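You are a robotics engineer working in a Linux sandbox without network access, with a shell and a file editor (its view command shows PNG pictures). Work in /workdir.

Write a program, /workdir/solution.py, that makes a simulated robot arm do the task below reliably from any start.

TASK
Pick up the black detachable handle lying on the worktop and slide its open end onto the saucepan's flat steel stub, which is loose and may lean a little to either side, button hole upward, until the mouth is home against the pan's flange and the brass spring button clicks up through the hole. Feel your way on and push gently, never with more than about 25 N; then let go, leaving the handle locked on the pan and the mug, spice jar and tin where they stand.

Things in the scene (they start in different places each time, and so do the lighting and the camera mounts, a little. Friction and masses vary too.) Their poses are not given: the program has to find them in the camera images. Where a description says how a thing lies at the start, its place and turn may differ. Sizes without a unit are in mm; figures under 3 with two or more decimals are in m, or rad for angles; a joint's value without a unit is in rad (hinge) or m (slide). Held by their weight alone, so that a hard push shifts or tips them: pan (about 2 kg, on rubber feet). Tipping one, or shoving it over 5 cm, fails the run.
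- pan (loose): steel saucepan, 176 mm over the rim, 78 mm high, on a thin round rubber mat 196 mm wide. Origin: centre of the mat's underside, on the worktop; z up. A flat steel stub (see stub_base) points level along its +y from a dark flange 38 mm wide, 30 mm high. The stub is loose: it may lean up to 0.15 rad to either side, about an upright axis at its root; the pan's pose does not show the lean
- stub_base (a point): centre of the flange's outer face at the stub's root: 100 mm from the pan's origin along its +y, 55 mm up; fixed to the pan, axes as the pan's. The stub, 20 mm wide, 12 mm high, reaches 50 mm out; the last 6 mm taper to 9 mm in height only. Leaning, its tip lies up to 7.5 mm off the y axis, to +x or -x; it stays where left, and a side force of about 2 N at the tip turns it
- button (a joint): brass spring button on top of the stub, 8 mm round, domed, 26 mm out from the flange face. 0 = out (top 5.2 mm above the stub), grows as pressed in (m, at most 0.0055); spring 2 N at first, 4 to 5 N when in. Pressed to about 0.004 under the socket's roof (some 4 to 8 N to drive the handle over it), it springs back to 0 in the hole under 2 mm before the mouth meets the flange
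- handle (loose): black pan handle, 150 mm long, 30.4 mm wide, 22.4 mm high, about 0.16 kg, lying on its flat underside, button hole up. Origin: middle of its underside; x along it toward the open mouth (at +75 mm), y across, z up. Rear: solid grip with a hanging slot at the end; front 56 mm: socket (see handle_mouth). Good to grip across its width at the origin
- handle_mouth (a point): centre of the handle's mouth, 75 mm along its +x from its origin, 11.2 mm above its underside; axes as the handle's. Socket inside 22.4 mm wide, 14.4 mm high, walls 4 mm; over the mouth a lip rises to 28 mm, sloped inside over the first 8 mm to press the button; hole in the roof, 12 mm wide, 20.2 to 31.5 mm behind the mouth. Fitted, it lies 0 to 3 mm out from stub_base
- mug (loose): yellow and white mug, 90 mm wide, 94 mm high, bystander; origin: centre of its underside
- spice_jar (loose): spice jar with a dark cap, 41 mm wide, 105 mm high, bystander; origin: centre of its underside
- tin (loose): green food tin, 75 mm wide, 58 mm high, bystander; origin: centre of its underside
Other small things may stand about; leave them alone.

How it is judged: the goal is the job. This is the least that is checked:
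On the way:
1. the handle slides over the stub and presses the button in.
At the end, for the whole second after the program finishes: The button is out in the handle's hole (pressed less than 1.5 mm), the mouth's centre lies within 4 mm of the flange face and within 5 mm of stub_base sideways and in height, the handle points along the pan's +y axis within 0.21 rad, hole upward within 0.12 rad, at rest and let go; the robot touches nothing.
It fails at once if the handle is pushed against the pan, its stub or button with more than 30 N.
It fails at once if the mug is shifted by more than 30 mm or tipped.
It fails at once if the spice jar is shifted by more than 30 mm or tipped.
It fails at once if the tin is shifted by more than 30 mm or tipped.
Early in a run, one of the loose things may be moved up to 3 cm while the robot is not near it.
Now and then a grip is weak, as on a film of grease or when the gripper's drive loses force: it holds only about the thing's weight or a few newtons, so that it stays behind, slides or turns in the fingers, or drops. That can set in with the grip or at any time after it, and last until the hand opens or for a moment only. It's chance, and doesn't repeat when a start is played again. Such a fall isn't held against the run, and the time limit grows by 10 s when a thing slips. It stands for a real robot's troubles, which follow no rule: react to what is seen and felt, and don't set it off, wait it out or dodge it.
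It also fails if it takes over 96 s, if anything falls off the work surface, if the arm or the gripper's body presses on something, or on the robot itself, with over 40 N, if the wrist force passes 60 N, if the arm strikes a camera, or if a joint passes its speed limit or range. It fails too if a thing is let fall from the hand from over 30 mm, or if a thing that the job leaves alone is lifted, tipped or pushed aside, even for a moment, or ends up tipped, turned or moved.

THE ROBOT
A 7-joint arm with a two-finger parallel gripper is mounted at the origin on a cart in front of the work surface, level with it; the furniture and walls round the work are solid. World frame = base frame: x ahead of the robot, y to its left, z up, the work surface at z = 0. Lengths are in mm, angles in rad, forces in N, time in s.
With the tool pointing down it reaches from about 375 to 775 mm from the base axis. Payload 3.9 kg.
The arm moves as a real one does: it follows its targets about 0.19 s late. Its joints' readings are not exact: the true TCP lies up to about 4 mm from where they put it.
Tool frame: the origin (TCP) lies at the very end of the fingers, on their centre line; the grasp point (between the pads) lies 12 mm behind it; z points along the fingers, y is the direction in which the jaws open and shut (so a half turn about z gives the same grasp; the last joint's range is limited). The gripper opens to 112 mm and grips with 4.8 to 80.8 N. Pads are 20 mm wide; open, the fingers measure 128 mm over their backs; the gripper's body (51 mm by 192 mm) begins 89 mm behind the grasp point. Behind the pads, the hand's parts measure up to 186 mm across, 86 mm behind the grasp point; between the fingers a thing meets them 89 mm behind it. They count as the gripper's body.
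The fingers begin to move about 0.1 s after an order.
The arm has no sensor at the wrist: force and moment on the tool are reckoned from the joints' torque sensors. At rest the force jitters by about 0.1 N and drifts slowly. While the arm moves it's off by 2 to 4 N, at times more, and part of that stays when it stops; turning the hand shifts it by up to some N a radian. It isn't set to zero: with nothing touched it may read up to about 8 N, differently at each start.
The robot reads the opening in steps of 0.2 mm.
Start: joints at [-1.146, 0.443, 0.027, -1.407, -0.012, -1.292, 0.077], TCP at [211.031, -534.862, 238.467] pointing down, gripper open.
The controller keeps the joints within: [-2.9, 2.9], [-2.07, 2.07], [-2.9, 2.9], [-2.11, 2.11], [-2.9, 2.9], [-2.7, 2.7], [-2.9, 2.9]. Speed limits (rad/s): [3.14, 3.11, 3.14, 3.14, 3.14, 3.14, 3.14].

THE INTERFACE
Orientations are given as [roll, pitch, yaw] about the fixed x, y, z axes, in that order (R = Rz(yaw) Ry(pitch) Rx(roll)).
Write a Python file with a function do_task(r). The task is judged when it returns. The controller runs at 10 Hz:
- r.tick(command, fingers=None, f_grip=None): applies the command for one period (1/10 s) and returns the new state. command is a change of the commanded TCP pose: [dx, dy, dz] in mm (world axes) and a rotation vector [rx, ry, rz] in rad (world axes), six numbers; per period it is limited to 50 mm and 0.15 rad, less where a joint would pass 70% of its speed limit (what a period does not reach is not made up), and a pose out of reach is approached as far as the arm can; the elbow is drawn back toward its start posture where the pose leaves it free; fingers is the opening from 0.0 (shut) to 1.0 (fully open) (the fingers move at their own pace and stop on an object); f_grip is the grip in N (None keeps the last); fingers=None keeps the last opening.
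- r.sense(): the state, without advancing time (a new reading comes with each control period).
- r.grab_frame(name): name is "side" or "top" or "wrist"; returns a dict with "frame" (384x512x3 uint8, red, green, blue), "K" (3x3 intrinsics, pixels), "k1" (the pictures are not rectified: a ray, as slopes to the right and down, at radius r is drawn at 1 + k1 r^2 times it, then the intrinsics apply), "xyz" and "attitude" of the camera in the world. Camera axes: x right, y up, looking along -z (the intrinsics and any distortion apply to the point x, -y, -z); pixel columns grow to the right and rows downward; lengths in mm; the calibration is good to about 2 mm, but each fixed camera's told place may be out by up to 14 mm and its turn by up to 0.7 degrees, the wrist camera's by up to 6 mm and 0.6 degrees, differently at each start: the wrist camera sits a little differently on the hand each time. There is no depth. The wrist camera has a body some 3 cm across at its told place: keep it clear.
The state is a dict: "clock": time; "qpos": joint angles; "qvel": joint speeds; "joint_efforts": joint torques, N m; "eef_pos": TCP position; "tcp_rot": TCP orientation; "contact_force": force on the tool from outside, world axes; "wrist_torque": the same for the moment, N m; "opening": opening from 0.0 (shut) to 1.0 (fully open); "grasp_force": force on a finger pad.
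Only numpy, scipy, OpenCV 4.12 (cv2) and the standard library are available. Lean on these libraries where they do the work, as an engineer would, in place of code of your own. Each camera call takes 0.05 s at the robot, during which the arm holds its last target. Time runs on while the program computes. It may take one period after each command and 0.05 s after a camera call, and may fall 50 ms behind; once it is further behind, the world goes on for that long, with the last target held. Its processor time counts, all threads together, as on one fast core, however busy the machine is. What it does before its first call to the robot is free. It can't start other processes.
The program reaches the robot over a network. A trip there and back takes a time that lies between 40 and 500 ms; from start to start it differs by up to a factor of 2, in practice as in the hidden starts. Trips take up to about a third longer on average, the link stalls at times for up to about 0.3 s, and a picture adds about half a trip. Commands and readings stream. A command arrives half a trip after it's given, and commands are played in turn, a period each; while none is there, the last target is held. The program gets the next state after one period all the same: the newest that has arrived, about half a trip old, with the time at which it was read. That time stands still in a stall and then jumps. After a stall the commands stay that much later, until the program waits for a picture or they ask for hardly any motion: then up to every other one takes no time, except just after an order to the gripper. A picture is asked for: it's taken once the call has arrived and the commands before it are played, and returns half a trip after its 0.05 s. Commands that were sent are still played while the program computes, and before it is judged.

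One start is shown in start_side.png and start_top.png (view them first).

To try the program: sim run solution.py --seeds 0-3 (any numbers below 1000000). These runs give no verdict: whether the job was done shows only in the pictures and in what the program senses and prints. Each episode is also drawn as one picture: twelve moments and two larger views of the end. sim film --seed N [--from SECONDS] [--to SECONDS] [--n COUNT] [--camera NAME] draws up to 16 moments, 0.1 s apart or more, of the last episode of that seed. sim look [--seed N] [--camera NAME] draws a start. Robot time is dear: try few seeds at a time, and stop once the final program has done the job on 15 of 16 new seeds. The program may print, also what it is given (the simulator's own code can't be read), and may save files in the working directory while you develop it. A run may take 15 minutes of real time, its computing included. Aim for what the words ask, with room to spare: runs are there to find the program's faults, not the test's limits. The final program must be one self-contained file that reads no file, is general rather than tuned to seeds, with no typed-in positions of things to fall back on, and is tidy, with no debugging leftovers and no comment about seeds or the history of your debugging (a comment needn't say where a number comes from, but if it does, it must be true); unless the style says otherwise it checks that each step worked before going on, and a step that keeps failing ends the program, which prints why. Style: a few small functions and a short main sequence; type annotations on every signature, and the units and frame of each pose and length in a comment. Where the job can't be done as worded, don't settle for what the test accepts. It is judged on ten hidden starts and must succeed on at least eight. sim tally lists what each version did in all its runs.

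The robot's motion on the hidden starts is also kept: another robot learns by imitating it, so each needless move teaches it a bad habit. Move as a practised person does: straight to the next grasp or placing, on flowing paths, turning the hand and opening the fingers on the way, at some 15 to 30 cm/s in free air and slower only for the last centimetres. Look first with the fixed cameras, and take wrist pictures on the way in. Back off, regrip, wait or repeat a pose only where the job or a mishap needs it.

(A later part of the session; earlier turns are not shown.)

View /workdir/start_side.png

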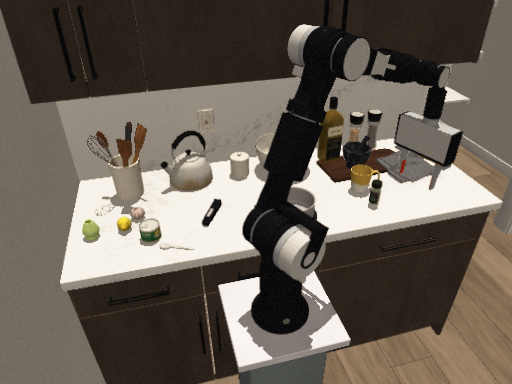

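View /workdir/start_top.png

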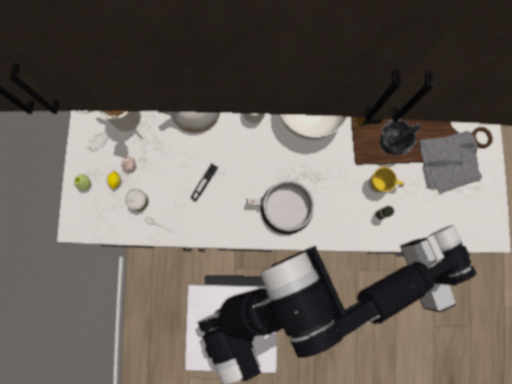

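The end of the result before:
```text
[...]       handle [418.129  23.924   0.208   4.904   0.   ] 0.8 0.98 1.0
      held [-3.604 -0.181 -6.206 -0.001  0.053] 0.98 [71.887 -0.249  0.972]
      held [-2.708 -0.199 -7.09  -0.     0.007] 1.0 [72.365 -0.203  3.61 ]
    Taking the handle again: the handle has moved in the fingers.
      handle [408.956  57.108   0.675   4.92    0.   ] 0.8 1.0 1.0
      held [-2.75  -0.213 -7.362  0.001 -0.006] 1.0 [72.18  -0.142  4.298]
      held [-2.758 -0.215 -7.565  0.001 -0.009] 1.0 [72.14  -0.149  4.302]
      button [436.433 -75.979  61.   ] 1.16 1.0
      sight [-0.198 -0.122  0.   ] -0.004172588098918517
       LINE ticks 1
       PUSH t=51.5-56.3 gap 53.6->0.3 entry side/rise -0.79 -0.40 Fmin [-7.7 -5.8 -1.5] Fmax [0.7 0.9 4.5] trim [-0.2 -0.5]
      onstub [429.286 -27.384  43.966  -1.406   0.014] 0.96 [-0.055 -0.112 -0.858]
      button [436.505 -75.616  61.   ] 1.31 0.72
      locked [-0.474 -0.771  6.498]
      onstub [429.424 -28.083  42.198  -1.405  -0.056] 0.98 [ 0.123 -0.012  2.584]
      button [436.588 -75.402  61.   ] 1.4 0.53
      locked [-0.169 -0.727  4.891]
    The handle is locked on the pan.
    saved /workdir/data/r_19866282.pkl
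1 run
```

```bash
cd /workdir; python3 -c "
import pickle,numpy as np
np.set_printoptions(precision=1,suppress=True,linewidth=200)
log,p=pickle.load(open('data/r_19866282.pkl','rb'))
for c,k,st in log:
    if 9<st['clock']<13 or 18.5<st['clock']<24: print(k['fingers'],k['f_grip'],round(st['clock'],2),st['eef_pos'],round(st['opening']*112,1),round(st['grasp_force'],1),st['contact_force'])
"; S=5 python3 dev/show.py data/r_19866282.pkl
```

View /workdir/m.png

```text
None None 9.1 [470.2  44.8  79.8] 30.1 50.0 [ 2.7  1.  -2. ]
None None 9.18 [464.3  40.5  79.8] 30.1 50.0 [ 1.   1.9 -2.4]
None None 9.29 [456.6  34.9  79.8] 30.1 50.0 [-0.2  0.9 -0.1]
None None 9.4 [448.9  29.3  79.9] 30.1 50.0 [ 2.1  0.8 -2.2]
None None 9.5 [442.4  24.5  80. ] 30.1 50.0 [ 0.5  1.  -1. ]
None None 9.6 [437.2  20.6  80.1] 30.1 50.0 [ 0.2  1.2 -1.2]
None None 9.7 [433.8  18.1  80.1] 30.1 50.0 [-0.4  0.5 -0.9]
None None 10.06 [429.5  15.8  78.8] 30.1 50.0 [ 0.8  2.5 -2.8]
None None 10.17 [429.1  15.9  78.4] 30.1 50.0 [ 0.7  1.7 -2.2]
None None 10.25 [428.8  16.1  77.9] 30.1 50.0 [ 0.9  1.3 -1.8]
None None 10.38 [428.3  15.9  76.9] 30.1 50.0 [ 0.3  0.9 -2. ]
None None 10.47 [427.4  16.1  75.2] 30.1 50.0 [ 0.8  0.5 -2.5]
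None None 10.55 [425.9  17.   72.7] 30.1 50.0 [ 0.9 -0.  -1.1]
None None 10.67 [423.3  18.2  68.6] 30.1 50.0 [ 0.8  1.3 -1.6]
None None 10.78 [420.9  19.7  64.4] 30.1 50.0 [0.  1.9 0.5]
None None 10.88 [420.1  20.6  60.6] 30.1 50.0 [2.6 3.4 7.3]
None None 10.96 [419.1  21.3  57.9] 30.1 50.0 [4.  3.5 7.2]
None None 11.07 [418.2  21.9  55.5] 30.1 50.0 [2.9 2.9 6.3]
None None 11.17 [417.3  22.5  54.1] 30.1 50.0 [ 0.4  1.7 -2.6]
None None 11.27 [415.6  23.1  52.3] 30.1 50.0 [ 1.1  1.5 -2.8]
None None 11.37 [415.5  23.3  51.2] 30.1 50.0 [ 1.4  1.3 -3.1]
None None 11.47 [415.4  23.4  50.5] 30.1 50.0 [ 1.5  1.2 -3.2]
None None 11.57 [415.4  23.5  50.1] 30.1 50.0 [ 1.6  0.9 -2.5]
None None 11.65 [415.4  23.6  50. ] 30.1 50.0 [ 1.7  1.  -2.8]
None None 11.78 [415.3  23.3  49.7] 30.1 50.0 [ 1.5  0.6 -3.1]
None None 11.88 [415.3  21.8  49.5] 30.1 50.0 [ 1.7  2.6 -2.6]
None None 11.97 [415.3  21.7  49.3] 30.1 50.0 [ 0.6  7.7 -2.1]
None None 12.07 [415.3  21.6  49.1] 30.1 50.0 [-0.   9.3 -1.3]
None None 12.15 [415.3  21.6  49.1] 30.1 50.0 [-0.5 11.  -0.9]
None None 12.27 [415.3  21.4  48.9] 30.1 50.0 [-0.4 11.3 -0.7]
None None 12.38 [415.3  21.2  48.9] 30.1 50.0 [-0.3 10.1 -1.2]
None None 12.47 [415.4  21.2  48.9] 30.1 50.0 [ 0.9 10.5 -1.1]
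None None 12.57 [415.4  21.3  48.9] 30.1 50.0 [ 1.9  7.  -2.2]
None None 12.66 [415.4  21.5  48.9] 30.1 50.0 [ 1.8  1.  -3.2]
0.5535714285714286 None 18.58 [414.2  36.2  70.4] 62.0 0.0 [ 1.8  0.1 -1.8]
0.42857142857142855 None 18.98 [405.2  71.   71.8] 62.0 0.0 [ 0.9  0.7 -0.4]
0.42857142857142855 None 19.1 [405.1  71.9  72.3] 62.0 0.0 [ 1.2  0.6 -0.8]
0.42857142857142855 None 19.2 [405.2  72.   72.4] 59.2 0.0 [ 1.3  0.3 -0.6]
0.42857142857142855 None 19.29 [405.5  72.   72. ] 50.7 0.0 [ 1.6  0.8 -0.3]
0.42857142857142855 None 19.4 [406.9  70.7  70.4] 48.3 0.0 [1.6 1.8 0.6]
0.42857142857142855 None 19.5 [408.3  66.4  64.3] 48.1 0.0 [2.7 1.7 0.5]
0.42857142857142855 None 19.59 [408.9  60.9  55.6] 48.1 0.0 [ 0.5  2.1 -1.3]
0.42857142857142855 None 19.69 [409.2  56.   45.3] 48.1 0.0 [ 0.5  1.5 -0.6]
0.42857142857142855 None 19.8 [409.3  53.3  34.8] 48.1 0.0 [ 0.4  0.4 -0.4]
0.42857142857142855 None 19.89 [409.3  52.6  26.9] 48.1 0.0 [ 1.3  0.7 -1.1]
0.42857142857142855 None 19.99 [409.3  52.4  19.5] 48.1 0.0 [ 0.3  1.  -0.1]
0.42857142857142855 None 20.1 [409.2  52.4  13.4] 48.1 0.0 [ 0.6  1.1 -0.3]
0.0 50.0 20.2 [409.2  52.3   9.9] 48.1 0.0 [ 0.7  1.1 -0.2]
0.0 50.0 20.3 [409.3  52.3   8. ] 48.1 0.0 [ 0.1  1.2 -0.1]
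0.0 50.0 20.31 [409.3  52.3   7.9] 48.1 0.0 [-0.1  1.  -0.1]
0.0 50.0 20.31 [409.3  52.3   7.9] 48.1 0.0 [-0.1  1.  -0.1]
None None 21.01 [409.5  52.4   6.8] 30.3 14.7 [-0.6  1.   1.9]
None None 21.11 [409.5  52.4   6.8] 30.3 14.7 [-0.1  1.4  2. ]
0.42857142857142855 None 21.21 [409.5  52.2   6.5] 30.3 14.7 [0.  1.6 1.8]
0.42857142857142855 None 21.3 [409.5  52.3   6.4] 30.3 14.7 [0.2 1.1 1.9]
0.42857142857142855 None 21.41 [409.5  52.3   6.4] 33.6 0.0 [0.5 1.5 0.5]
0.0 50.0 21.51 [409.5  52.3   6.4] 44.3 0.0 [0.4 1.2 0.5]
0.0 50.0 21.6 [409.5  52.3   6.4] 47.4 0.0 [0.3 1.2 0.4]
0.0 50.0 21.71 [409.5  52.3   6.4] 44.5 0.0 [0.4 1.3 0.5]
0.0 50.0 21.81 [409.5  52.3   6.3] 33.4 0.0 [0.6 1.3 0.6]
None None 22.17 [409.5  52.3   6.3] 30.3 14.0 [0.3 1.2 0.6]
None None 22.27 [409.5  52.3   6.3] 30.3 14.0 [0.4 1.3 0.6]
0.42857142857142855 None 22.38 [409.5  52.3   6.4] 30.3 14.0 [0.4 1.3 0.7]
0.42857142857142855 None 22.46 [409.5  52.3   6.4] 30.3 14.0 [0.4 1.2 0.5]
0.42857142857142855 None 22.57 [409.5  52.3   6.4] 32.9 0.0 [0.5 1.5 0.4]
0.0 50.0 22.68 [409.5  52.3   6.3] 43.6 0.0 [0.5 1.4 0.4]
0.0 50.0 22.77 [409.5  52.3   6.4] 47.4 0.0 [0.5 1.4 0.5]
0.0 50.0 22.85 [409.5  52.3   6.3] 46.9 0.0 [0.5 1.5 0.4]
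0.0 50.0 22.98 [409.5  52.3   6.4] 34.6 0.0 [0.5 1.5 0.5]
None None 23.34 [409.5  52.3   6.4] 30.1 50.0 [0.2 1.3 0.8]
None None 23.43 [409.5  52.3   6.4] 30.1 50.0 [0.2 1.3 0.9]
None None 23.54 [409.5  52.3   6.4] 30.1 50.0 [0.1 1.3 0.9]
None None 23.63 [408.9  52.4   6.4] 30.1 50.0 [ 1.5  0.8 -0.8]
None None 23.74 [404.5  51.4  11.2] 30.1 50.0 [ 1.  -0.1 -4.7]
None None 23.83 [405.3  50.7  22.9] 30.1 50.0 [ 0.1  0.9 -2. ]
None None 23.93 [407.1  51.   38.7] 30.1 50.0 [ 0.9  0.6 -2.7]
```

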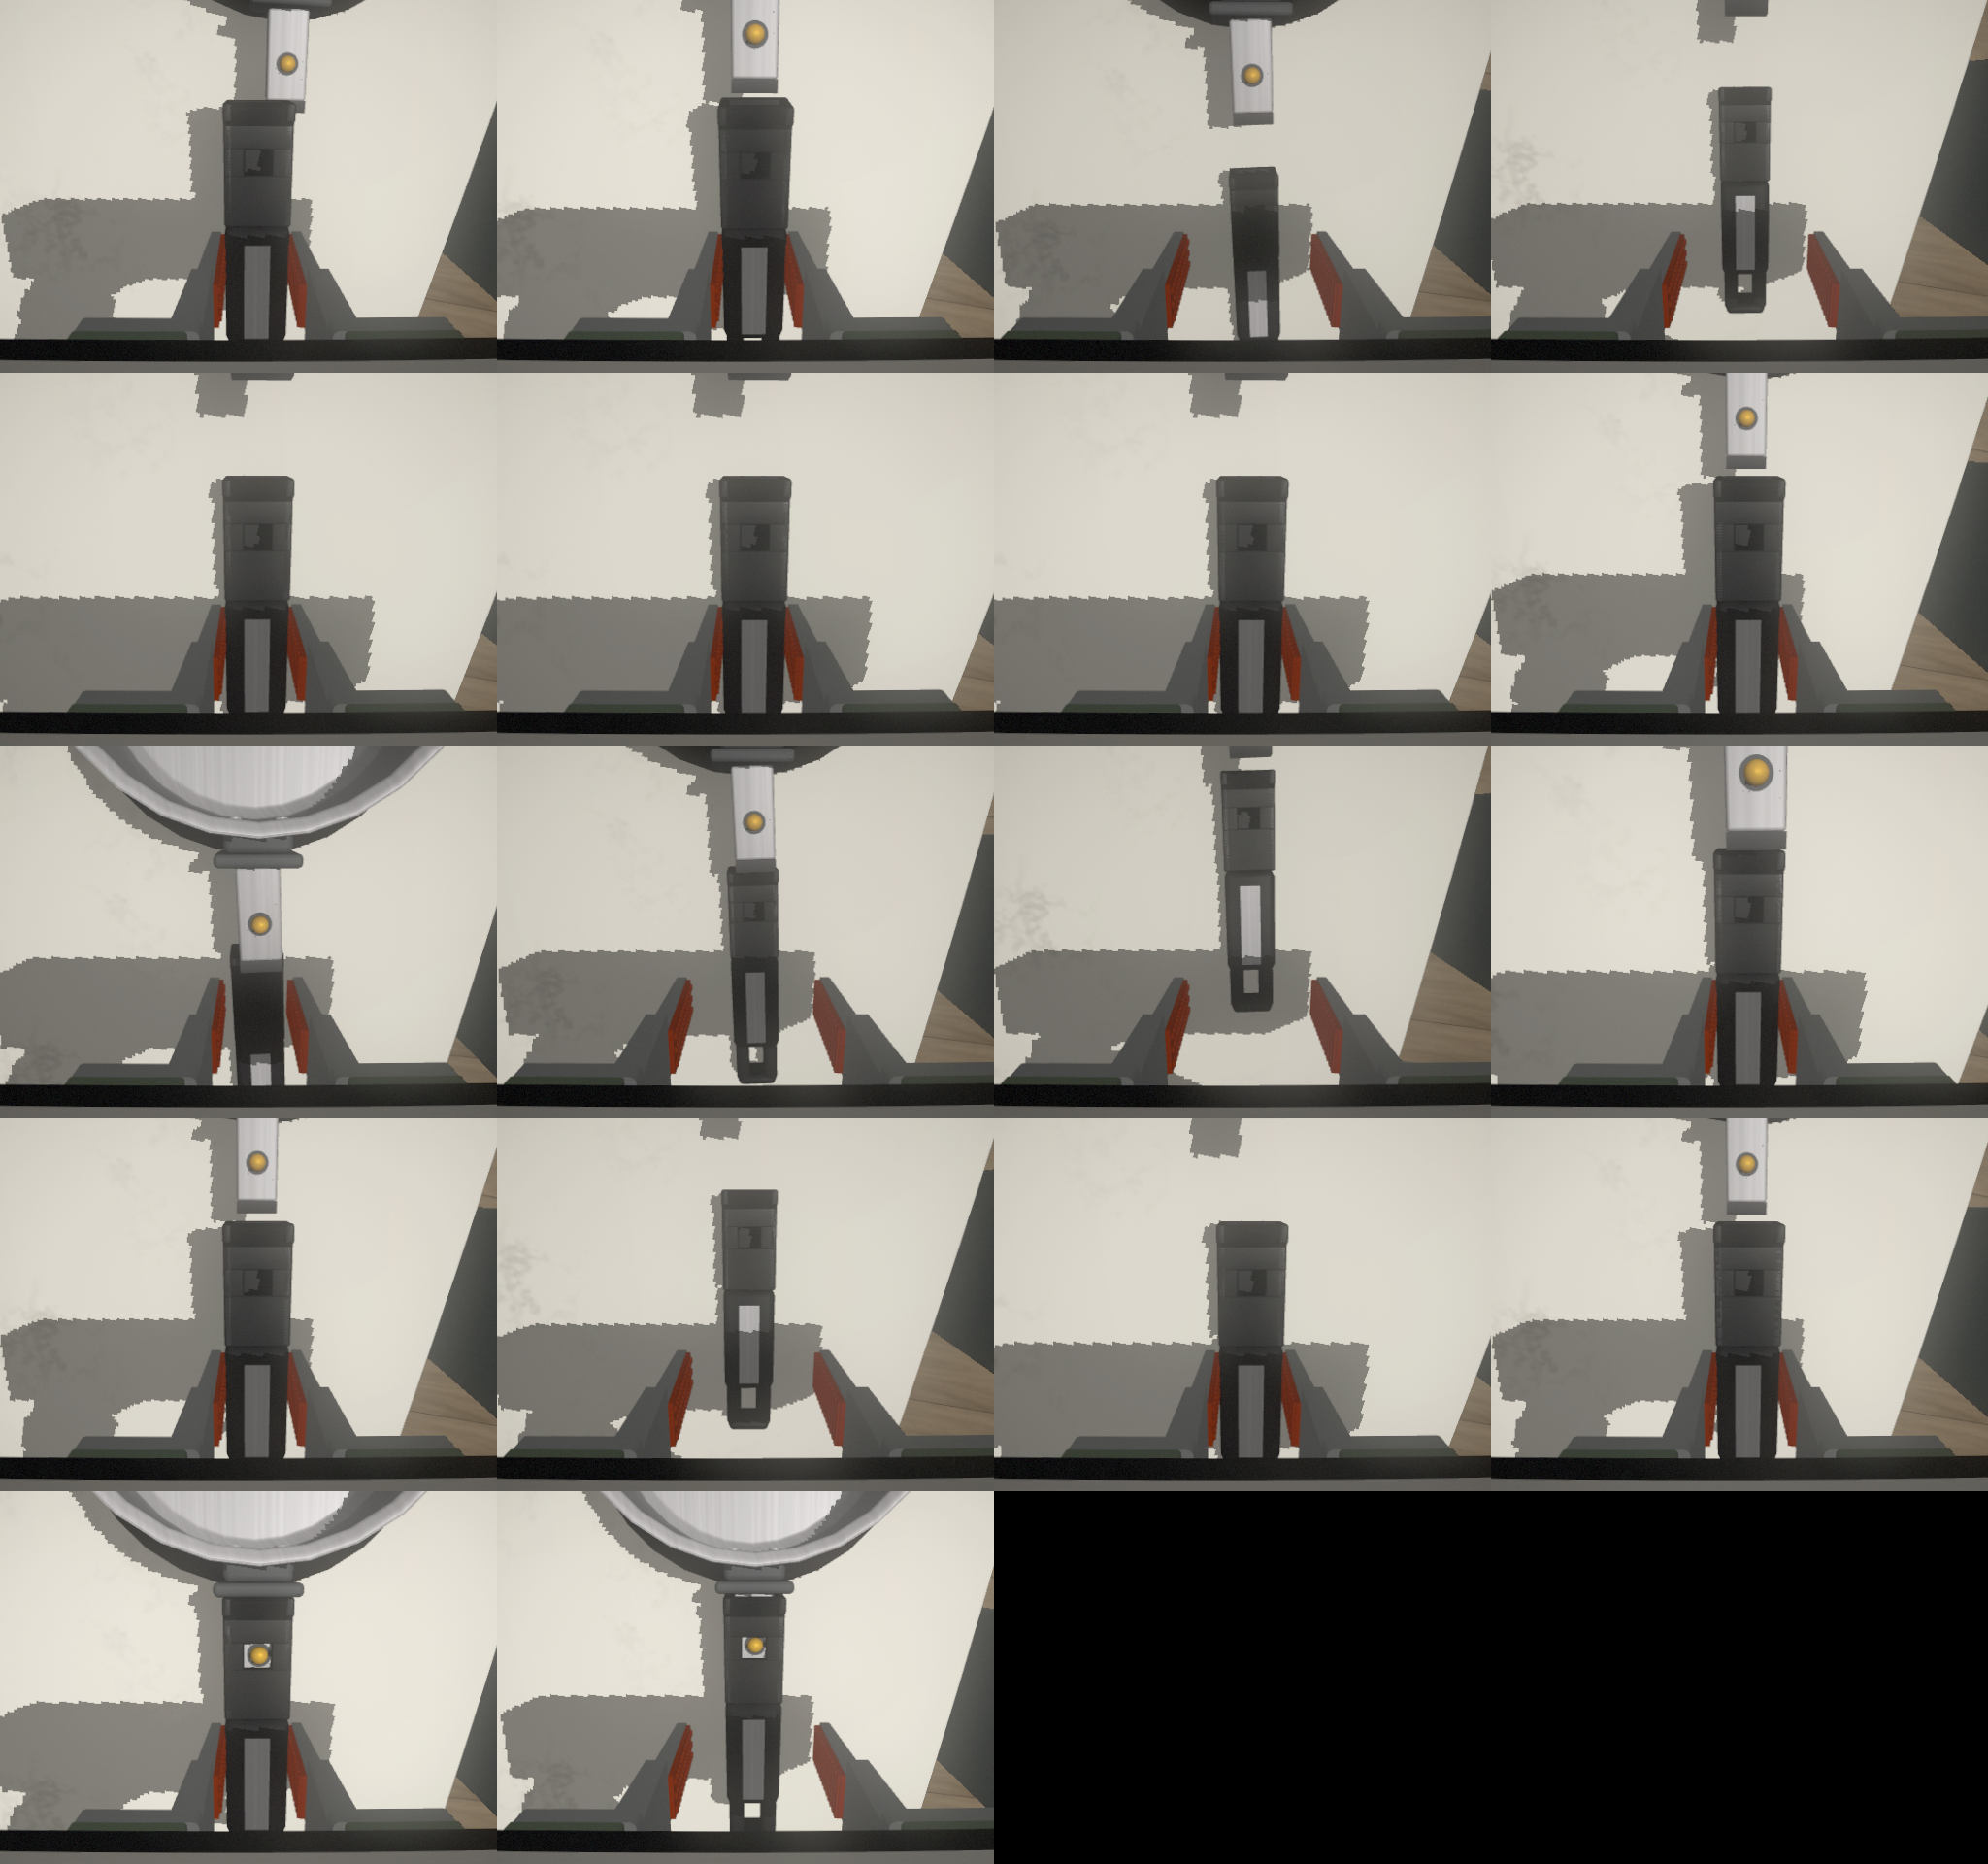

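```bash
cd /workdir; python3 - <<'E'
s=open('solution.py').read()
def rep(a,b):
    global s
    assert s.count(a)==1,(s.count(a),a)
    s=s.replace(a,b)
def block(a,b,new):
    global s
    i=s.index(a); j=s.index(b,i); s=s[:i]+new+s[j:]
rep('''    if (arm.target - pose(0.0))[2] > 6:  # a descent that tails off does not leave the joints hunting
        arm.glide((pose(5.0), 80.0), (pose(1.8), 11.0), (pose(0.5), 5.0), carrying=True)
''','''    height = (arm.target - pose(0.0))[2]
    if height > 6:  # clear the tip first; a descent that tails off does not leave the joints hunting
        arm.glide((pose(height - 2), 60.0), (pose(5.0), 85.0), (pose(1.8), 11.0), (pose(0.5), 7.0), carrying=True)
''')
rep("expected = max(in_view(pic, found).sum(),","expected = max((seen | in_view(pic, found)).sum(),")
block("def recover","def left_on_stub",'''def recover(arm: Arm, stub: Stub) -> tuple[Array, bool]:
    """After a slip, get the handle out of the hand; returns a guess of its pose (world) and whether it was laid down."""
    laid_down = False
    if EMPTY < arm.opening < OPEN_NARROW - 5 and arm.target[2] > GRASP[2] + 5:
        with suppress(Slip):
            lay_down(arm, stub)
            laid_down = not arm.empty
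    guess = arm.pose
    if arm.target[2] < HOVER_Z - 10:
        arm.hold(3, OPEN_WIDE)
    return guess, laid_down


''')
rep('''            handle = recover(arm, stub)
            on_stub = on_stub and left_on_stub(arm, stub)''','''            handle, laid_down = recover(arm, stub)
            on_stub = on_stub and not laid_down and left_on_stub(arm, stub)''')
rep('''    @property
    def empty(self) -> bool:
        return self.state["opening"] * FULL_OPENING < EMPTY
''','''    @property
    def opening(self) -> float:
        """Between the pads, in mm."""
        return self.state["opening"] * FULL_OPENING

    @property
    def empty(self) -> bool:
        return self.opening < EMPTY
''')
rep("TRIES = 4","TRIES = 5")
open('solution.py','w').write(s)
E
cat solution.py | grep -v "# DEV"
```

```text
"""Pick up the detachable handle and slide it onto the saucepan's stub until the button locks.

Units: mm, rad, N, s. Everything is in the world frame unless a comment names another.
A pose is [x, y, z, yaw, pitch], turned by Rz(yaw) Ry(pitch).
The hand frame has its origin at the TCP, x toward the wrist camera's side and z up the fingers.
The handle frame has its origin in the middle of the underside, x toward the mouth and z up.
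"""
from __future__ import annotations

from contextlib import suppress
from typing import Any, Callable, NamedTuple

import cv2
import numpy as np
from scipy import fft
from scipy.ndimage import gaussian_filter1d, map_coordinates
from scipy.optimize import least_squares
from scipy.spatial.transform import Rotation

Array = np.ndarray
Picture = dict[str, Any]
Leg = tuple[Array, float]  # a hand pose (world) and the speed (mm/s) at which to go there

# The pan (mm). Heights are above the worktop.
MAT_RADIUS = 98.0
ROOT_OUT = 100.0  # from the pan's centre to the stub's root
STUB_LENGTH, STUB_TAPER, STUB_Z, STUB_TOP = 50.0, 6.0, 55.0, 61.0
BUTTON_OUT, BUTTON_Z = 26.0, 63.0  # from the root; height of the visible dome
COLLAR_RADIUS = 5.25  # the dark ring round the button
MAX_LEAN = 0.15  # rad
# An edge is (x0, y0, x1, y1, top z, bottom z), with its brighter side on the right as seen from above.
# The sides of the stub's dark tapered tip: from the collar's centre, x along the stub.
TIP_EDGES = [(19, -10, 23, -10, -0.8, -11), (23, 10, 19, 10, -0.8, -11)]

# The handle (mm, handle frame).
MOUTH = np.array([75.0, 0.0, 11.2])
SOCKET_PLAY = 2.4  # socket height less stub height
SOCKET_EDGES = [(22, -15.2, 66, -15.2, 22.4, 0), (66, 15.2, 22, 15.2, 22.4, 0)]
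MOUTH_EDGES = [(75, -13, 75, 13, 28, 0)]
LIP_EDGES = [(75, -9, 75, -4, 28, 28), (75, 4, 75, 9, 28, 28)]  # seen against the stub
HOLE_EDGES = [(54, -6, 44.5, -6, 22.4, 22.4), (44.5, 6, 54, 6, 22.4, 22.4), (43.5, -5, 43.5, 5, 22.4, 22.4)]
INLAY_EDGES = [(7, -6.15, -38, -6.15, 22.6, 22.6), (-38, 6.15, 7, 6.15, 22.6, 22.6),
               (9.3, 5, 9.3, -5, 22.6, 22.6), (-41.1, -5, -41.1, 5, 22.6, 22.6)]
REAR_EDGES = [(-36, -15.2, 13, -15.2, 18, 4), (13, 15.2, -36, 15.2, 18, 4),
              (-66, -14, -48, -14, 17, 4), (-48, 14, -66, 14, 17, 4), (-76, 9, -76, -9, 17, 4)]

# The robot (mm).
REACH = (360.0, 775.0)  # from the base axis
LOW_Z, HIGH_X_LIMIT = 80.0, 500.0  # the wrist clears the wall cupboards with the TCP below this z or behind this x
PAD_TIP = np.array([0.5, 59.3, 10.0])  # hand frame: where the end of the open left pad appears on the plane z = 10
GRASP = np.array([2.0, 0.0, 6.0, 0.0, 0.0])  # pose of the hand in the handle frame
FULL_OPENING, OPEN_WIDE, OPEN_NARROW, EMPTY = 112.0, 62.0, 48.0, 20.0
SURVEY_Z, HOVER_Z, LIFT_Z = 190.0, 72.0, 76.0  # TCP heights
LOOK_RISE = 27.0  # the handle passes this far above its fitted height while the stub is checked
LOOK_GAP, ENTRY_GAP = 52.0, 54.0  # from the flange to the mouth, before the stub enters
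ENTRY_DIP = 0.7  # the mouth meets the tip a little low, where its sloped lip guides it

PERIOD = 0.1  # s
FAST, SLOW, CREEP = 280.0, 110.0, 15.0  # mm/s
TURN_RATE = 1.4  # rad/s
GRIP, SOFT_GRIP = 50.0, 8.0  # N
BUMP_FORCE, JAM_FORCE = 7.0, 16.0  # N: the push stops at these, at the stub's tip and anywhere
HOME_FORCE = 5.0  # N: rise over the sliding force that marks the flange
TRIES = 5


class Failure(Exception):
    """The job cannot go on."""


class Slip(Exception):
    """The handle has moved in the fingers or left them, and must be picked up afresh."""


class Outline(NamedTuple):
    points: Array  # mm, in the thing's own frame
    normals: Array  # unit vectors toward the brighter side
    walls: Array  # mm: height of the wall below each point


class Stub(NamedTuple):
    root: Array  # mm, world: centre of the flange's face
    yaw: float  # rad, world: the way the leaning stub points
    axis: float  # rad, world: the way the flange faces

    @property
    def button(self) -> Array:
        return self.root + BUTTON_OUT * heading(self.yaw)


# ---------------------------------------------------------------- geometry

def heading(yaw: float) -> Array:
    return np.array([np.cos(yaw), np.sin(yaw), 0.0])


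def bearing(vector: Array) -> float:
    return float(np.arctan2(vector[1], vector[0]))


def nearest_angle(angle: float, reference: float) -> float:
    return reference + (angle - reference + np.pi) % (2 * np.pi) - np.pi


def turn(pose: Array) -> Rotation:
    return Rotation.from_euler("ZY", pose[3:5])


def place(pose: Array, points: Array) -> Array:
    """Points (mm) given in the pose's own frame, expressed in its parent frame."""
    return pose[:3] + turn(pose).apply(points)


def compose(pose: Array, inner: Array) -> Array:
    """A pose given in the frame of `pose`, expressed in its parent frame (for small inner turns)."""
    return np.r_[place(pose, inner[:3]), pose[3:] + inner[3:]]


def hand_for(handle: Array, held: Array) -> Array:
    """The hand pose (world) that brings the handle, held at `held` (hand frame), to `handle` (world)."""
    hand = np.r_[0.0, 0.0, 0.0, handle[3:] - held[3:]]
    hand[:3] = handle[:3] - place(hand, held[:3])
    return hand


def on_line(stub: Stub, gap: float, yaw: float, side: float = 0.0, rise: float = 0.0) -> Array:
    """The level handle's pose (world) with its mouth `gap` mm out from the root along `yaw`.

    `side` (to the left, looking at the pan) and `rise` are offsets in mm from that line.
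    """
    origin = stub.root + (gap + MOUTH[0]) * heading(yaw) + side * heading(yaw - np.pi / 2)
    return np.r_[origin[:2], STUB_Z - MOUTH[2] + rise, nearest_angle(yaw + np.pi, bearing(origin)), 0.0]


def mouth_offset(handle: Array, stub: Stub, yaw: float) -> Array:
    """The [gap, side, rise] (mm) of a handle's mouth, as in on_line."""
    out = place(handle, MOUTH) - stub.root
    return np.array([out @ heading(yaw), out @ heading(yaw - np.pi / 2), out[2]])


def straight_outline(edges: list[tuple[float, ...]]) -> Outline:
    points, normals, walls = [], [], []
    for x0, y0, x1, y1, top, bottom in edges:
        length = np.hypot(x1 - x0, y1 - y0)
        count = max(10, int(length / 2.5))
        points += list(np.linspace([x0, y0, top], [x1, y1, top], count))
        normals += [np.array([y1 - y0, x0 - x1, 0]) / length] * count
        walls += [top - bottom] * count
    return Outline(np.array(points), np.array(normals), np.array(walls))


def round_outline(radius: float, angles: Array) -> Outline:
    normals = np.array([heading(angle) for angle in angles])
    return Outline(radius * normals, normals, np.zeros(len(angles)))


LYING_HANDLE = straight_outline(SOCKET_EDGES + MOUTH_EDGES + INLAY_EDGES + REAR_EDGES)
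HELD_HANDLE = straight_outline(SOCKET_EDGES + MOUTH_EDGES + INLAY_EDGES)
FITTED_HANDLE = straight_outline(SOCKET_EDGES + LIP_EDGES + HOLE_EDGES + INLAY_EDGES)
INLAY = straight_outline(INLAY_EDGES)
TIP = straight_outline(TIP_EDGES)
MAT = round_outline(MAT_RADIUS, np.radians(np.arange(0, 360, 2)))
COLLAR = round_outline(COLLAR_RADIUS, np.radians(np.arange(0, 360, 10)))


# ---------------------------------------------------------------- pictures

def project(pic: Picture, points: Array) -> Array:
    """Pixels [column, row] of points (mm) given in the same frame as the picture's camera pose."""
    cam = (points - pic["xyz"]) @ Rotation.from_euler("xyz", pic["attitude"]).as_matrix()
    slope = cam[..., :2] * [1, -1] / -cam[..., 2:]
    slope = slope * (1 + pic["k1"] * np.minimum((slope ** 2).sum(-1, keepdims=True), 1.0))
    return slope * np.diag(pic["K"])[:2] + pic["K"][:2, 2]


def in_view(pic: Picture, pixels: Array) -> Array:
    return ((pixels > 2) & (pixels < np.array(pic["frame"].shape[1::-1]) - 3)).all(-1)


def colours_at(pic: Picture, points: Array) -> Array:
    """RGB values seen at a two-dimensional array of points (mm)."""
    pixels = project(pic, points).astype(np.float32)
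    return cv2.remap(pic["frame"].astype(np.float32), pixels, None, cv2.INTER_LINEAR, borderMode=cv2.BORDER_REPLICATE)


def plan_view(pic: Picture, centre: Array, half: tuple[float, float], step: float) -> tuple[Array, Array]:
    """The picture redrawn on the level plane through `centre`, and each pixel's point (all mm)."""
    xs, ys = (np.arange(-h, h + step / 2, step) for h in half)
    grid = centre + np.dstack([*np.meshgrid(xs, ys), np.zeros((len(ys), len(xs)))])
    return colours_at(pic, grid), grid


def ring(step: float, inner: float, outer: float) -> Array:
    """Mask of a ring (radii in mm) for a plan view of `step` mm a pixel."""
    size = int(outer / step)
    radius = np.hypot(*np.mgrid[-size:size + 1, -size:size + 1]) * step
    return ((radius >= inner) & (radius <= outer)).astype(np.uint8)


def in_reach(points: Array) -> Array:
    return np.abs(np.hypot(points[..., 0], points[..., 1]) - np.mean(REACH)) < np.ptp(REACH) / 2


def search_outline(pic: Picture, outline: Outline, centre: Array, half: tuple[float, float], step: float,
                   yaws: Array, allowed: Callable[[Array], Array] = in_reach) -> tuple[Array, float]:
    """The level pose (world) within `half` mm of `centre` at which an outline matches best, and its score (0..1)."""
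    view, grid = plan_view(pic, centre + [0, 0, outline.points[:, 2].mean()], half, step)
    shade = np.log(cv2.GaussianBlur(view.mean(2), (0, 0), 0.7) + 8)
    slope = (cv2.Sobel(shade, -1, 1, 0) + 1j * cv2.Sobel(shade, -1, 0, 1)) / 8 * in_view(pic, project(pic, grid))
    shape = [fft.next_fast_len(n + int(np.abs(outline.points).max() / step) + 2) for n in shade.shape]
    spectrum = fft.fft2((slope / (np.abs(slope) + 0.06)).astype(np.complex64), shape)
    mask = allowed(grid)
    best, pose = -1.0, np.zeros(5)
    for yaw in yaws:
        spots, facing = ((v[:, 0] + 1j * v[:, 1]) * np.exp(1j * yaw) for v in outline[:2])
        kernel = np.zeros(shape, np.complex64)
        np.add.at(kernel, tuple(np.round([spots.imag / step, spots.real / step]).astype(int)), facing / len(spots))
        score = fft.ifft2(spectrum * fft.fft2(kernel).conj()).real[:grid.shape[0], :grid.shape[1]] * mask
        _, peak, _, (col, row) = cv2.minMaxLoc(score)
        if peak > best:
            best, pose = peak, np.r_[grid[row, col, :2], centre[2], yaw, 0.0]
    return pose, best


def silhouette(pic: Picture, outline: Outline, pose: Array) -> Outline:
    """The outline as the camera sees it: where a wall faces the camera, the edge lies at the wall's foot."""
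    eye = turn(pose).inv().apply(pic["xyz"] - pose[:3])
    facing = ((eye - outline.points) * outline.normals).sum(1) > 0
    return outline._replace(points=outline.points - np.outer(facing * outline.walls, [0, 0, 1]))


def find_edges(pic: Picture, outline: Outline, pose: Array, reach: float) -> tuple[Array, Array, Array]:
    """Seek each outline point's edge within `reach` pixels: its pixel, its direction across, whether it was seen."""
    pixels = project(pic, place(pose, outline.points))
    across = project(pic, place(pose, outline.points + outline.normals)) - pixels
    across /= np.linalg.norm(across, axis=1, keepdims=True)
    offsets = np.arange(-reach, reach + 0.05, 0.1)
    probes = pixels[:, None] + offsets[:, None] * across[:, None]
    grey = pic["frame"].sum(2, dtype=np.float32) / 3
    profile = map_coordinates(grey, [probes[..., 1], probes[..., 0]], order=1, mode="nearest")
    rise = gaussian_filter1d(profile, 5.0, axis=1, order=1, mode="nearest") / 0.1
    # Relative contrast tells the thing's edge from a shadow's; the plain slope then places it without bias.
    contrast = rise / (gaussian_filter1d(profile, 5.0, axis=1, mode="nearest") + 12)
    nearby = np.abs(offsets - offsets[contrast.argmax(1), None]) < 0.9
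    seen = (contrast.max(1) > 0.06) & in_view(pic, pixels)
    return pixels + offsets[(rise * nearby).argmax(1), None] * across, across, seen


def fit_outline(pic: Picture, outline: Outline, guess: Array, spread: list[float],
                reaches: tuple[float, ...]) -> tuple[Array, float]:
    """Refine a pose whose parts are known to about `spread`; also give the share of the outline in view that fits."""
    def misfit(change: Array) -> Array:
        pixels = project(pic, place(guess + change * spread, visible.points))
        return np.r_[((pixels - found) * across).sum(1)[seen], 0.3 * change]

    best = np.zeros(5)
    for reach in reaches:
        visible = silhouette(pic, outline, guess + best * spread)
        found, across, seen = find_edges(pic, visible, guess + best * spread, reach)
        best = least_squares(misfit, best, loss="soft_l1", f_scale=reach / 10, max_nfev=12).x
    expected = max((seen | in_view(pic, found)).sum(), len(found) / 2)
    return guess + best * spread, float((np.abs(misfit(best)[:-5]) < 0.9).sum() / expected)


def glimpse_button(top: Picture, pan: Array, handle: Array) -> Array:
    """The brass dot (world) on its circle round the pan; in doubt the side toward the handle wins."""
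    view, grid = plan_view(top, np.r_[pan[:2], BUTTON_Z], (160, 160), 2.0)
    brass = cv2.GaussianBlur(np.log((view[..., 0] + 10) / (view[..., 2] + 10)), (0, 0), 1.5)
    out = (grid - pan[:3])[..., :2] / (ROOT_OUT + BUTTON_OUT)
    score = brass - cv2.dilate(brass, ring(2.0, 12.0, 14.0)) + 0.03 * out @ heading(bearing(handle - pan))[:2]
    return grid.reshape(-1, 3)[np.where(np.abs(np.linalg.norm(out, axis=2) - 1) < 0.1, score, -1).argmax()]


def find_button(pic: Picture, near: Array, half: float) -> Array | None:
    """The centre of the button's collar (world), sought within `half` mm of `near` in a wrist picture."""
    step = 0.75
    view, grid = plan_view(pic, np.r_[near[:2], BUTTON_Z], (half, half), step)
    brass = np.log((view[..., 0] + 6) / (view[..., 2] + 6)) * in_view(pic, project(pic, grid))
    brass = cv2.GaussianBlur(brass, (0, 0), 1.0)
    shade = np.log(view.mean(2) + 6)
    dome, collar, steel = (m / m.sum() for m in (ring(step, 0, 3.8), ring(step, 4.2, 5.2), ring(step, 5.6, 7.0)))
    colour = cv2.filter2D(brass, -1, dome) - cv2.dilate(brass, ring(step, 6.5, 7.5))
    dark = np.minimum(cv2.filter2D(shade, -1, dome), cv2.filter2D(shade, -1, steel)) - cv2.filter2D(shade, -1, collar)
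    _, score, _, (col, row) = cv2.minMaxLoc(colour + dark)
    pose, share = fit_outline(pic, COLLAR, np.r_[grid[row, col, :2], STUB_TOP, 0, 0], [2, 2, 0, 0, 0], (1.5,))
    return pose[:3] if score > 0.35 and share > 0.3 else None


def stub_direction(pic: Picture, button: Array, guess: float, span: float) -> float:
    """The stub's yaw (world) within `span` of `guess`: roughly by its long edges, then finely by its dark tip."""
    yaws = guess + np.arange(-span, span, 0.01)
    along, across = np.arange(-23.0, 23.5), np.array([-10.8, -9.2, 9.2, 10.8])
    spots = (along[:, None] + 1j * across).ravel() * np.exp(1j * yaws)[:, None]
    points = button + np.dstack([spots.real, spots.imag, np.zeros(spots.shape)])
    shade = np.log(colours_at(pic, points) + 6).reshape(len(yaws), len(along), 4, 3)
< truncated lines 296-475 >
... | None:
    """The handle's pose in the hand frame, if it is seen within the first of `reaches` (pixels) of `guess`."""
    held, share = fit_outline(arm.in_hand(pic), HELD_HANDLE, guess, [5, 3, 3, 0.05, 0.03], reaches)
    return held if share > 0.5 else None


def close_on(arm: Arm, handle: Array) -> tuple[Array, Array]:
    """Grip the handle lying at `handle` (world) between the fingers.

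    Returns its pose in the hand frame twice: with height and pitch as reckoned, and as the camera sees it.
    """
    for _ in range(TRIES):
        arm.hold(4, 0.0, GRIP)
        pic = arm.look()
        for _ in range(6):
            if not (arm.empty or arm.state["grasp_force"] > 1):
                arm.hold(1)
        if not arm.firm:
            arm.hold(2)
        rough, _ = search_outline(arm.in_hand(pic), HELD_HANDLE, -GRASP[:3], (100, 30), 1.5, np.zeros(1),
                                  lambda grid: np.linalg.norm(grid[..., :2], axis=2) < 20)
        seen = measure_hold(arm, pic, rough, (6.0, 3.5, 2.0))
        if arm.empty or seen is None:
            raise Slip("the fingers did not close on the handle")
        if arm.firm:
            depth = turn(arm.pose).inv().apply(place(handle, seen[:3] * [-1, 0, 0]) - arm.pose[:3])[2]
            return np.r_[seen[:2], depth, seen[3], handle[4] - arm.pose[4]], seen
        print("The grip is weak: taking a new one.")
        arm.hold(3, OPEN_NARROW)
    raise Failure("the gripper does not grip firmly")


def pick(arm: Arm, guess: Array) -> tuple[Array, Array]:
    """Grip the handle that lies near `guess` (world); returns what close_on does."""
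    handle = locate_handle(arm, guess)
    grasp = compose(handle, GRASP)
    near = np.linalg.norm((grasp - arm.target)[:2]) < 55 and abs(grasp[3] - arm.target[3]) < 0.4
    arm.glide(*route(arm.target, raised(grasp, 48.0 if near else HOVER_Z)), (raised(grasp, GRASP[2] + 7), SLOW),
              (grasp, SLOW / 3), opening=OPEN_NARROW)
    return close_on(arm, handle)


def lift_off(arm: Arm, held: Array, stub: Stub) -> list[Leg]:
    """The legs that raise the handle from the worktop, first drawing it out if it lies under the stub."""
    spine = place(compose(arm.target, held), np.linspace(-MOUTH, MOUTH, 16)) - stub.root
    under = spine[np.abs(spine @ heading(stub.yaw + np.pi / 2)) < 40] @ heading(stub.yaw)
    overlap = STUB_LENGTH + 15 - under.min(initial=np.inf)
    clear = arm.target + np.r_[max(overlap, 0.0) * heading(stub.yaw), 0, 0]
    draw_out = [(raised(clear, GRASP[2] + 8), SLOW)] if overlap > 0 else []
    return [*draw_out, (raised(clear, LIFT_Z - 10), FAST), (raised(clear, LIFT_Z), SLOW)]


def check_hold(arm: Arm, pic: Picture, seen: Array) -> None:
    """Raise Slip unless the handle is firmly held where the camera saw it (hand frame) after gripping."""
    now = measure_hold(arm, pic, seen, (3.0, 2.0))
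    if now is None or np.linalg.norm(place(now, MOUTH) - place(seen, MOUTH)) > 2 or abs(now[4] - seen[4]) > 0.04:
        raise Slip("the handle has moved in the fingers")
    if not arm.firm:
        raise Slip("the grip has gone weak")


def sight_stub(pic: Picture, stub: Stub) -> Stub | None:
    """The stub, placed anew by its button and tip in a close wrist picture; None if they are not seen."""
    button = find_button(pic, stub.button, 40.0)
    if button is None:
        return None
    sighted = stub_at(button, stub_direction(pic, button, stub.yaw, 0.2), stub.axis)
    return sighted


def carry(arm: Arm, held: Array, seen: Array, stub: Stub) -> Stub:
    """Bring the mouth just above and before the stub's tip, check the hold, and measure the stub from there."""
    for attempt in range(3):
        goal = hand_for(on_line(stub, LOOK_GAP, stub.yaw, rise=LOOK_RISE), held)
        legs = route(arm.target, goal) if attempt else [*lift_off(arm, held, stub), (goal, FAST)]
        arm.glide(*legs, carrying=True)
        arm.hold(2)
        pic = arm.look()
        check_hold(arm, pic, seen)
        sighted = sight_stub(pic, stub)
        # A pan that has only shifted keeps its axis; one that may have turned too must be measured again.
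        if sighted and (np.linalg.norm(sighted.button - stub.button) < 8 or abs(sighted.yaw - stub.yaw) < 0.03):
            return sighted
        print("The pan is not where it was: looking again.")
        stub = survey_stub(arm, (sighted or stub).button, stub.axis, arm.target[3], 75.0, None)
    raise Failure("the stub is not where the pictures put it")


def swing(stub: Stub, gap: float) -> float:
    """The yaw (world) of the line to follow at `gap` mm: the stub's at first, the flange's at the end."""
    return float(np.interp(gap, [8.0, 38.0], [stub.axis, stub.yaw]))


def line_up(arm: Arm, held: Array, stub: Stub, aim: Array) -> Array:
    """Settle the mouth before the stub's tip at `aim` [side, rise] (mm); returns the offsets that command it there."""
    def pose(above: float) -> Array:
        return hand_for(on_line(stub, ENTRY_GAP, stub.yaw, trim[0], trim[1] - ENTRY_DIP + above), held)

    trim = aim.copy()
    height = (arm.target - pose(0.0))[2]
    if height > 6:  # clear the tip first; a descent that tails off does not leave the joints hunting
        arm.glide((pose(height - 2), 60.0), (pose(5.0), 85.0), (pose(1.8), 11.0), (pose(0.5), 7.0), carrying=True)
    else:
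        arm.glide((pose(0.5), CREEP), carrying=True)
        arm.hold(4)
    for _ in range(25):
        error = aim + [0.0, 0.5] - mouth_offset(compose(arm.pose, held), stub, stub.yaw)[1:]
        if (np.abs(error) < [0.45, 1.5]).all():
            break
        trim += np.clip(0.1 * error, -0.1, 0.1)
        arm.step(pose(0.5))
    return trim


def push(arm: Arm, held: Array, stub: Stub, trim: Array, rest: Array) -> tuple[float, bool]:
    """Feed the handle along the stub until it is resisted; returns the gap (mm) reached and whether it felt home.

    The command never leads the reading by more than a few mm, which bounds the force however late the
    readings are. `trim` is [side, rise] in mm and `rest` the force read (N, world) with nothing touched.
    """
    def command(gap: float) -> None:
        rise = trim[1] + np.interp(gap, [36.0, 44.0, ENTRY_GAP], [0.0, -ENTRY_DIP, 0.5 - ENTRY_DIP])
        arm.step(hand_for(on_line(stub, gap, swing(stub, gap), trim[0], rise), held))

    gap = mouth_offset(compose(arm.target, held), stub, stub.yaw)[0]
    sliding = np.inf
    for _ in range(200):
        if arm.empty:
            raise Slip("the handle left the fingers")
        reached = mouth_offset(compose(arm.pose, held), stub, swing(stub, gap))[0]
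        force = turn(arm.target).inv().apply(arm.state["contact_force"] - rest)  # N, hand frame
        sliding = min(sliding, -force[0]) if reached < 5 else np.inf
        at_tip = reached > STUB_LENGTH - 4
        home = reached < 1 and -force[0] > sliding + HOME_FORCE
        if home or reached < -4 or -force[0] > (BUMP_FORCE if at_tip else JAM_FORCE):
            break
        if np.linalg.norm(force[1:]) < 10:
            lead = 4.0 if at_tip else np.interp(reached, [1.0, 6.0], [3.5, 6.0])
            gap = min(gap, max(gap - CREEP * PERIOD, reached - lead))
        trim = trim + np.clip(0.03 * (force[1:] - np.clip(force[1:], -4, 4)), -0.2, 0.2)
        command(gap)
    command(reached)
    return reached, home


def enter(arm: Arm, held: Array, seen: Array, stub: Stub) -> tuple[Stub, bool]:
    """Get the mouth over the stub's tip and push on; returns the stub and whether the handle felt home."""
    for aim in ([0.0, -0.5], [0.0, -2.0], [1.2, -0.5], [-1.2, -0.5]):
        trim = line_up(arm, held, stub, np.array(aim))
        reached, home = push(arm, held, stub, trim, arm.state["contact_force"])
        if reached < STUB_LENGTH - 4:
            return stub, home
        print("The mouth met the stub's tip: backing off to look.")
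        arm.glide((hand_for(on_line(stub, ENTRY_GAP, stub.yaw, *trim), held), 2 * CREEP), carrying=True)
        pic = arm.look()
        check_hold(arm, pic, seen)
        stub = sight_stub(pic, stub) or stub
    raise Failure("the mouth does not go over the stub's tip")


def sagged(handle: Array, stub: Stub) -> Array:
    """The pose (world) of a handle left on the stub, its mouth staying over the same spot.

    It sags through the socket's play, about the middle of the length that is on the stub.
    """
    gap = np.clip(mouth_offset(handle, stub, handle[3] + np.pi)[0], 0.0, 36.0)
    engaged = STUB_LENGTH - STUB_TAPER - gap
    pose = np.r_[0.0, 0.0, 0.0, handle[3], -SOCKET_PLAY / engaged]
    pose[:2] = (place(handle, MOUTH) - place(pose, MOUTH))[:2]
    pose[2] = STUB_Z - place(pose, MOUTH - [engaged / 2, 0, 0])[2]
    return pose


def handle_on_stub(pic: Picture, stub: Stub) -> Array | None:
    """The handle's pose (world) if a wrist picture shows its mouth well over the stub, held level or sagging."""
    level = [on_line(stub, gap, stub.axis) for gap in np.arange(-6.0, 39.0, 1.5)]
    poses = level + [sagged(pose, stub) for pose in level]
    swings = Rotation.from_euler("z", np.linspace(-0.18, 0.18, 19))
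    probes = FITTED_HANDLE.points[::2] + np.multiply.outer([-1.9, -0.8, 0.8, 1.9], FITTED_HANDLE.normals[::2])
    spokes = np.concatenate([place(pose, probes.reshape(-1, 3)) for pose in poses]) - stub.root
    shade = np.log(colours_at(pic, stub.root + spokes @ swings.inv().as_matrix()).mean(2) + 8)
    shade = shade.reshape(len(swings), len(poses), 4, -1)
    score = np.tanh((shade[:, :, [3, 2]] - shade[:, :, [0, 1]]) / 0.5).sum((2, 3))
    best_swing, best_pose = np.unravel_index(score.argmax(), score.shape)
    start, spin = poses[best_pose], swings[best_swing]
    start = np.r_[stub.root + spin.apply(start[:3] - stub.root), start[3] + spin.as_rotvec()[2], start[4]]
    pose, share = fit_outline(pic, FITTED_HANDLE, start, [3, 3, 1, 0.05, 0.02], (5.0, 3.0, 2.0))
    gap, side, rise = mouth_offset(pose, stub, pose[3] + np.pi)
    return pose if share > 0.5 and gap < STUB_LENGTH - 12 and abs(side) < 5 and abs(rise) < 8 else None


def locked(pic: Picture, handle: Array, play: float) -> bool:
    """Whether the button shows in the hole of the handle (world pose), within `play` mm of where it is at home."""
    home = place(handle, MOUTH - [BUTTON_OUT, 0, 0])
    button = find_button(pic, home, 10.0)
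    return button is not None and bool((np.abs(turn(handle).inv().apply(button - home)[:2]) < [play, 2.2]).all())


def regrip_and_push(arm: Arm, stub: Stub) -> bool:
    """Let the handle rest on the stub, grip it anew, level it and push on; returns whether it felt home."""
    arm.hold(5, OPEN_NARROW)
    handle = handle_on_stub(arm.look(), stub)
    if handle is None:
        raise Slip("the handle came off the stub")
    handle = sagged(handle, stub)
    gap = mouth_offset(handle, stub, handle[3] + np.pi)[0]
    arm.glide((compose(handle, GRASP), SLOW / 2))
    arm.hold(2)
    rest = arm.state["contact_force"]
    held, _ = close_on(arm, handle)
    trim = np.array([0.0, (arm.target - arm.pose)[2]])
    arm.glide((hand_for(on_line(stub, gap, swing(stub, gap), *trim), held), CREEP), carrying=True)
    return push(arm, held, stub, trim, rest)[1]


def see_home(arm: Arm, stub: Stub, felt_home: bool) -> None:
    """Check that the button shows in the handle's hole; while it does not, grip anew and push again."""
    for _ in range(TRIES - 1):
        pic = arm.look()
        handle = handle_on_stub(pic, stub)
        if handle is None and not felt_home:
            raise Slip("the handle is not on the stub")
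        if handle is None or locked(pic, handle, 1.5):
            break
        print("The handle is not home yet: taking a new grip.")
        felt_home = regrip_and_push(arm, stub)


def lay_down(arm: Arm, stub: Stub) -> None:
    """Draw the held handle back from the stub and lay it on the worktop."""
    room = (arm.target[:3] - stub.root) @ heading(stub.yaw) - MOUTH[0] - STUB_LENGTH
    clear = arm.target + np.r_[max(0.0, 35 - room) * heading(stub.yaw), 0, 0]
    # Stop above a lying handle's height: had it dropped, the shut fingers would come down on it.
    arm.glide((clear, SLOW / 2), (raised(clear, 33.0), SLOW), carrying=True)
    arm.hold(4)
    if not arm.empty:
        arm.glide((raised(clear, 17.0), SLOW), carrying=True)
        arm.hold(2)
        arm.hold(1, grip=SOFT_GRIP)
        arm.glide((raised(clear, GRASP[2] + 1), SLOW / 2), carrying=True)
        arm.hold(1)


def recover(arm: Arm, stub: Stub) -> tuple[Array, bool]:
    """After a slip, get the handle out of the hand; returns a guess of its pose (world) and whether it was laid down."""
    laid_down = False
    if EMPTY < arm.opening < OPEN_NARROW - 5 and arm.target[2] > GRASP[2] + 5:
        with suppress(Slip):
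            lay_down(arm, stub)
            laid_down = not arm.empty
    guess = arm.pose
    if arm.target[2] < HOVER_Z - 10:
        arm.hold(3, OPEN_WIDE)
    return guess, laid_down


def left_on_stub(arm: Arm, stub: Stub) -> bool:
    """Look, with the hand open above the stub, whether the handle has stayed on it."""
    arm.glide((raised(arm.target, HOVER_Z), FAST), (raised(on_line(stub, 25.0, stub.axis), HOVER_Z), FAST),
              opening=OPEN_WIDE)
    return handle_on_stub(arm.look(), stub) is not None


def let_go(arm: Arm, stub: Stub) -> None:
    """Open the fingers, rise clear, and check that the handle stays locked."""
    arm.hold(2, OPEN_WIDE)
    arm.glide((raised(arm.target, LOW_Z), SLOW))
    pic = arm.look()
    handle = handle_on_stub(pic, stub)
    if handle is None or not locked(pic, handle, 3.0):
        raise Failure("after letting go, the button is not seen in the handle's hole")


def attach_handle(r: Any) -> None:
    top = r.grab_frame("top")
    arm = Arm(r)
    handle, pan = survey_scene(top)
    button = glimpse_button(top, pan, handle)
    there, onward = (np.linalg.norm((button - end[:3])[:2]) for end in (arm.target, handle))
    passing_yaw = np.interp(there, [0, there + onward], [arm.target[3], handle[3]])
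    stub = survey_stub(arm, button, bearing(button - pan[:3]), passing_yaw, 0.0, OPEN_WIDE)
    on_stub = False
    for _ in range(TRIES):
        try:
            if on_stub:
                felt_home = regrip_and_push(arm, stub)
            else:
                held, seen = pick(arm, handle)
                stub = carry(arm, held, seen, stub)
                on_stub = True
                stub, felt_home = enter(arm, held, seen, stub)
            see_home(arm, stub, felt_home)
            return let_go(arm, stub)
        except Slip as slip:
            print(f"Taking the handle again: {slip}.")
            handle, laid_down = recover(arm, stub)
            on_stub = on_stub and not laid_down and left_on_stub(arm, stub)
    raise Failure("the handle keeps slipping")


def do_task(r: Any) -> None:
    try:
        attach_handle(r)
        print("The handle is locked on the pan.")
    except Failure as failure:
        print(f"Stopped: {failure}.")
```

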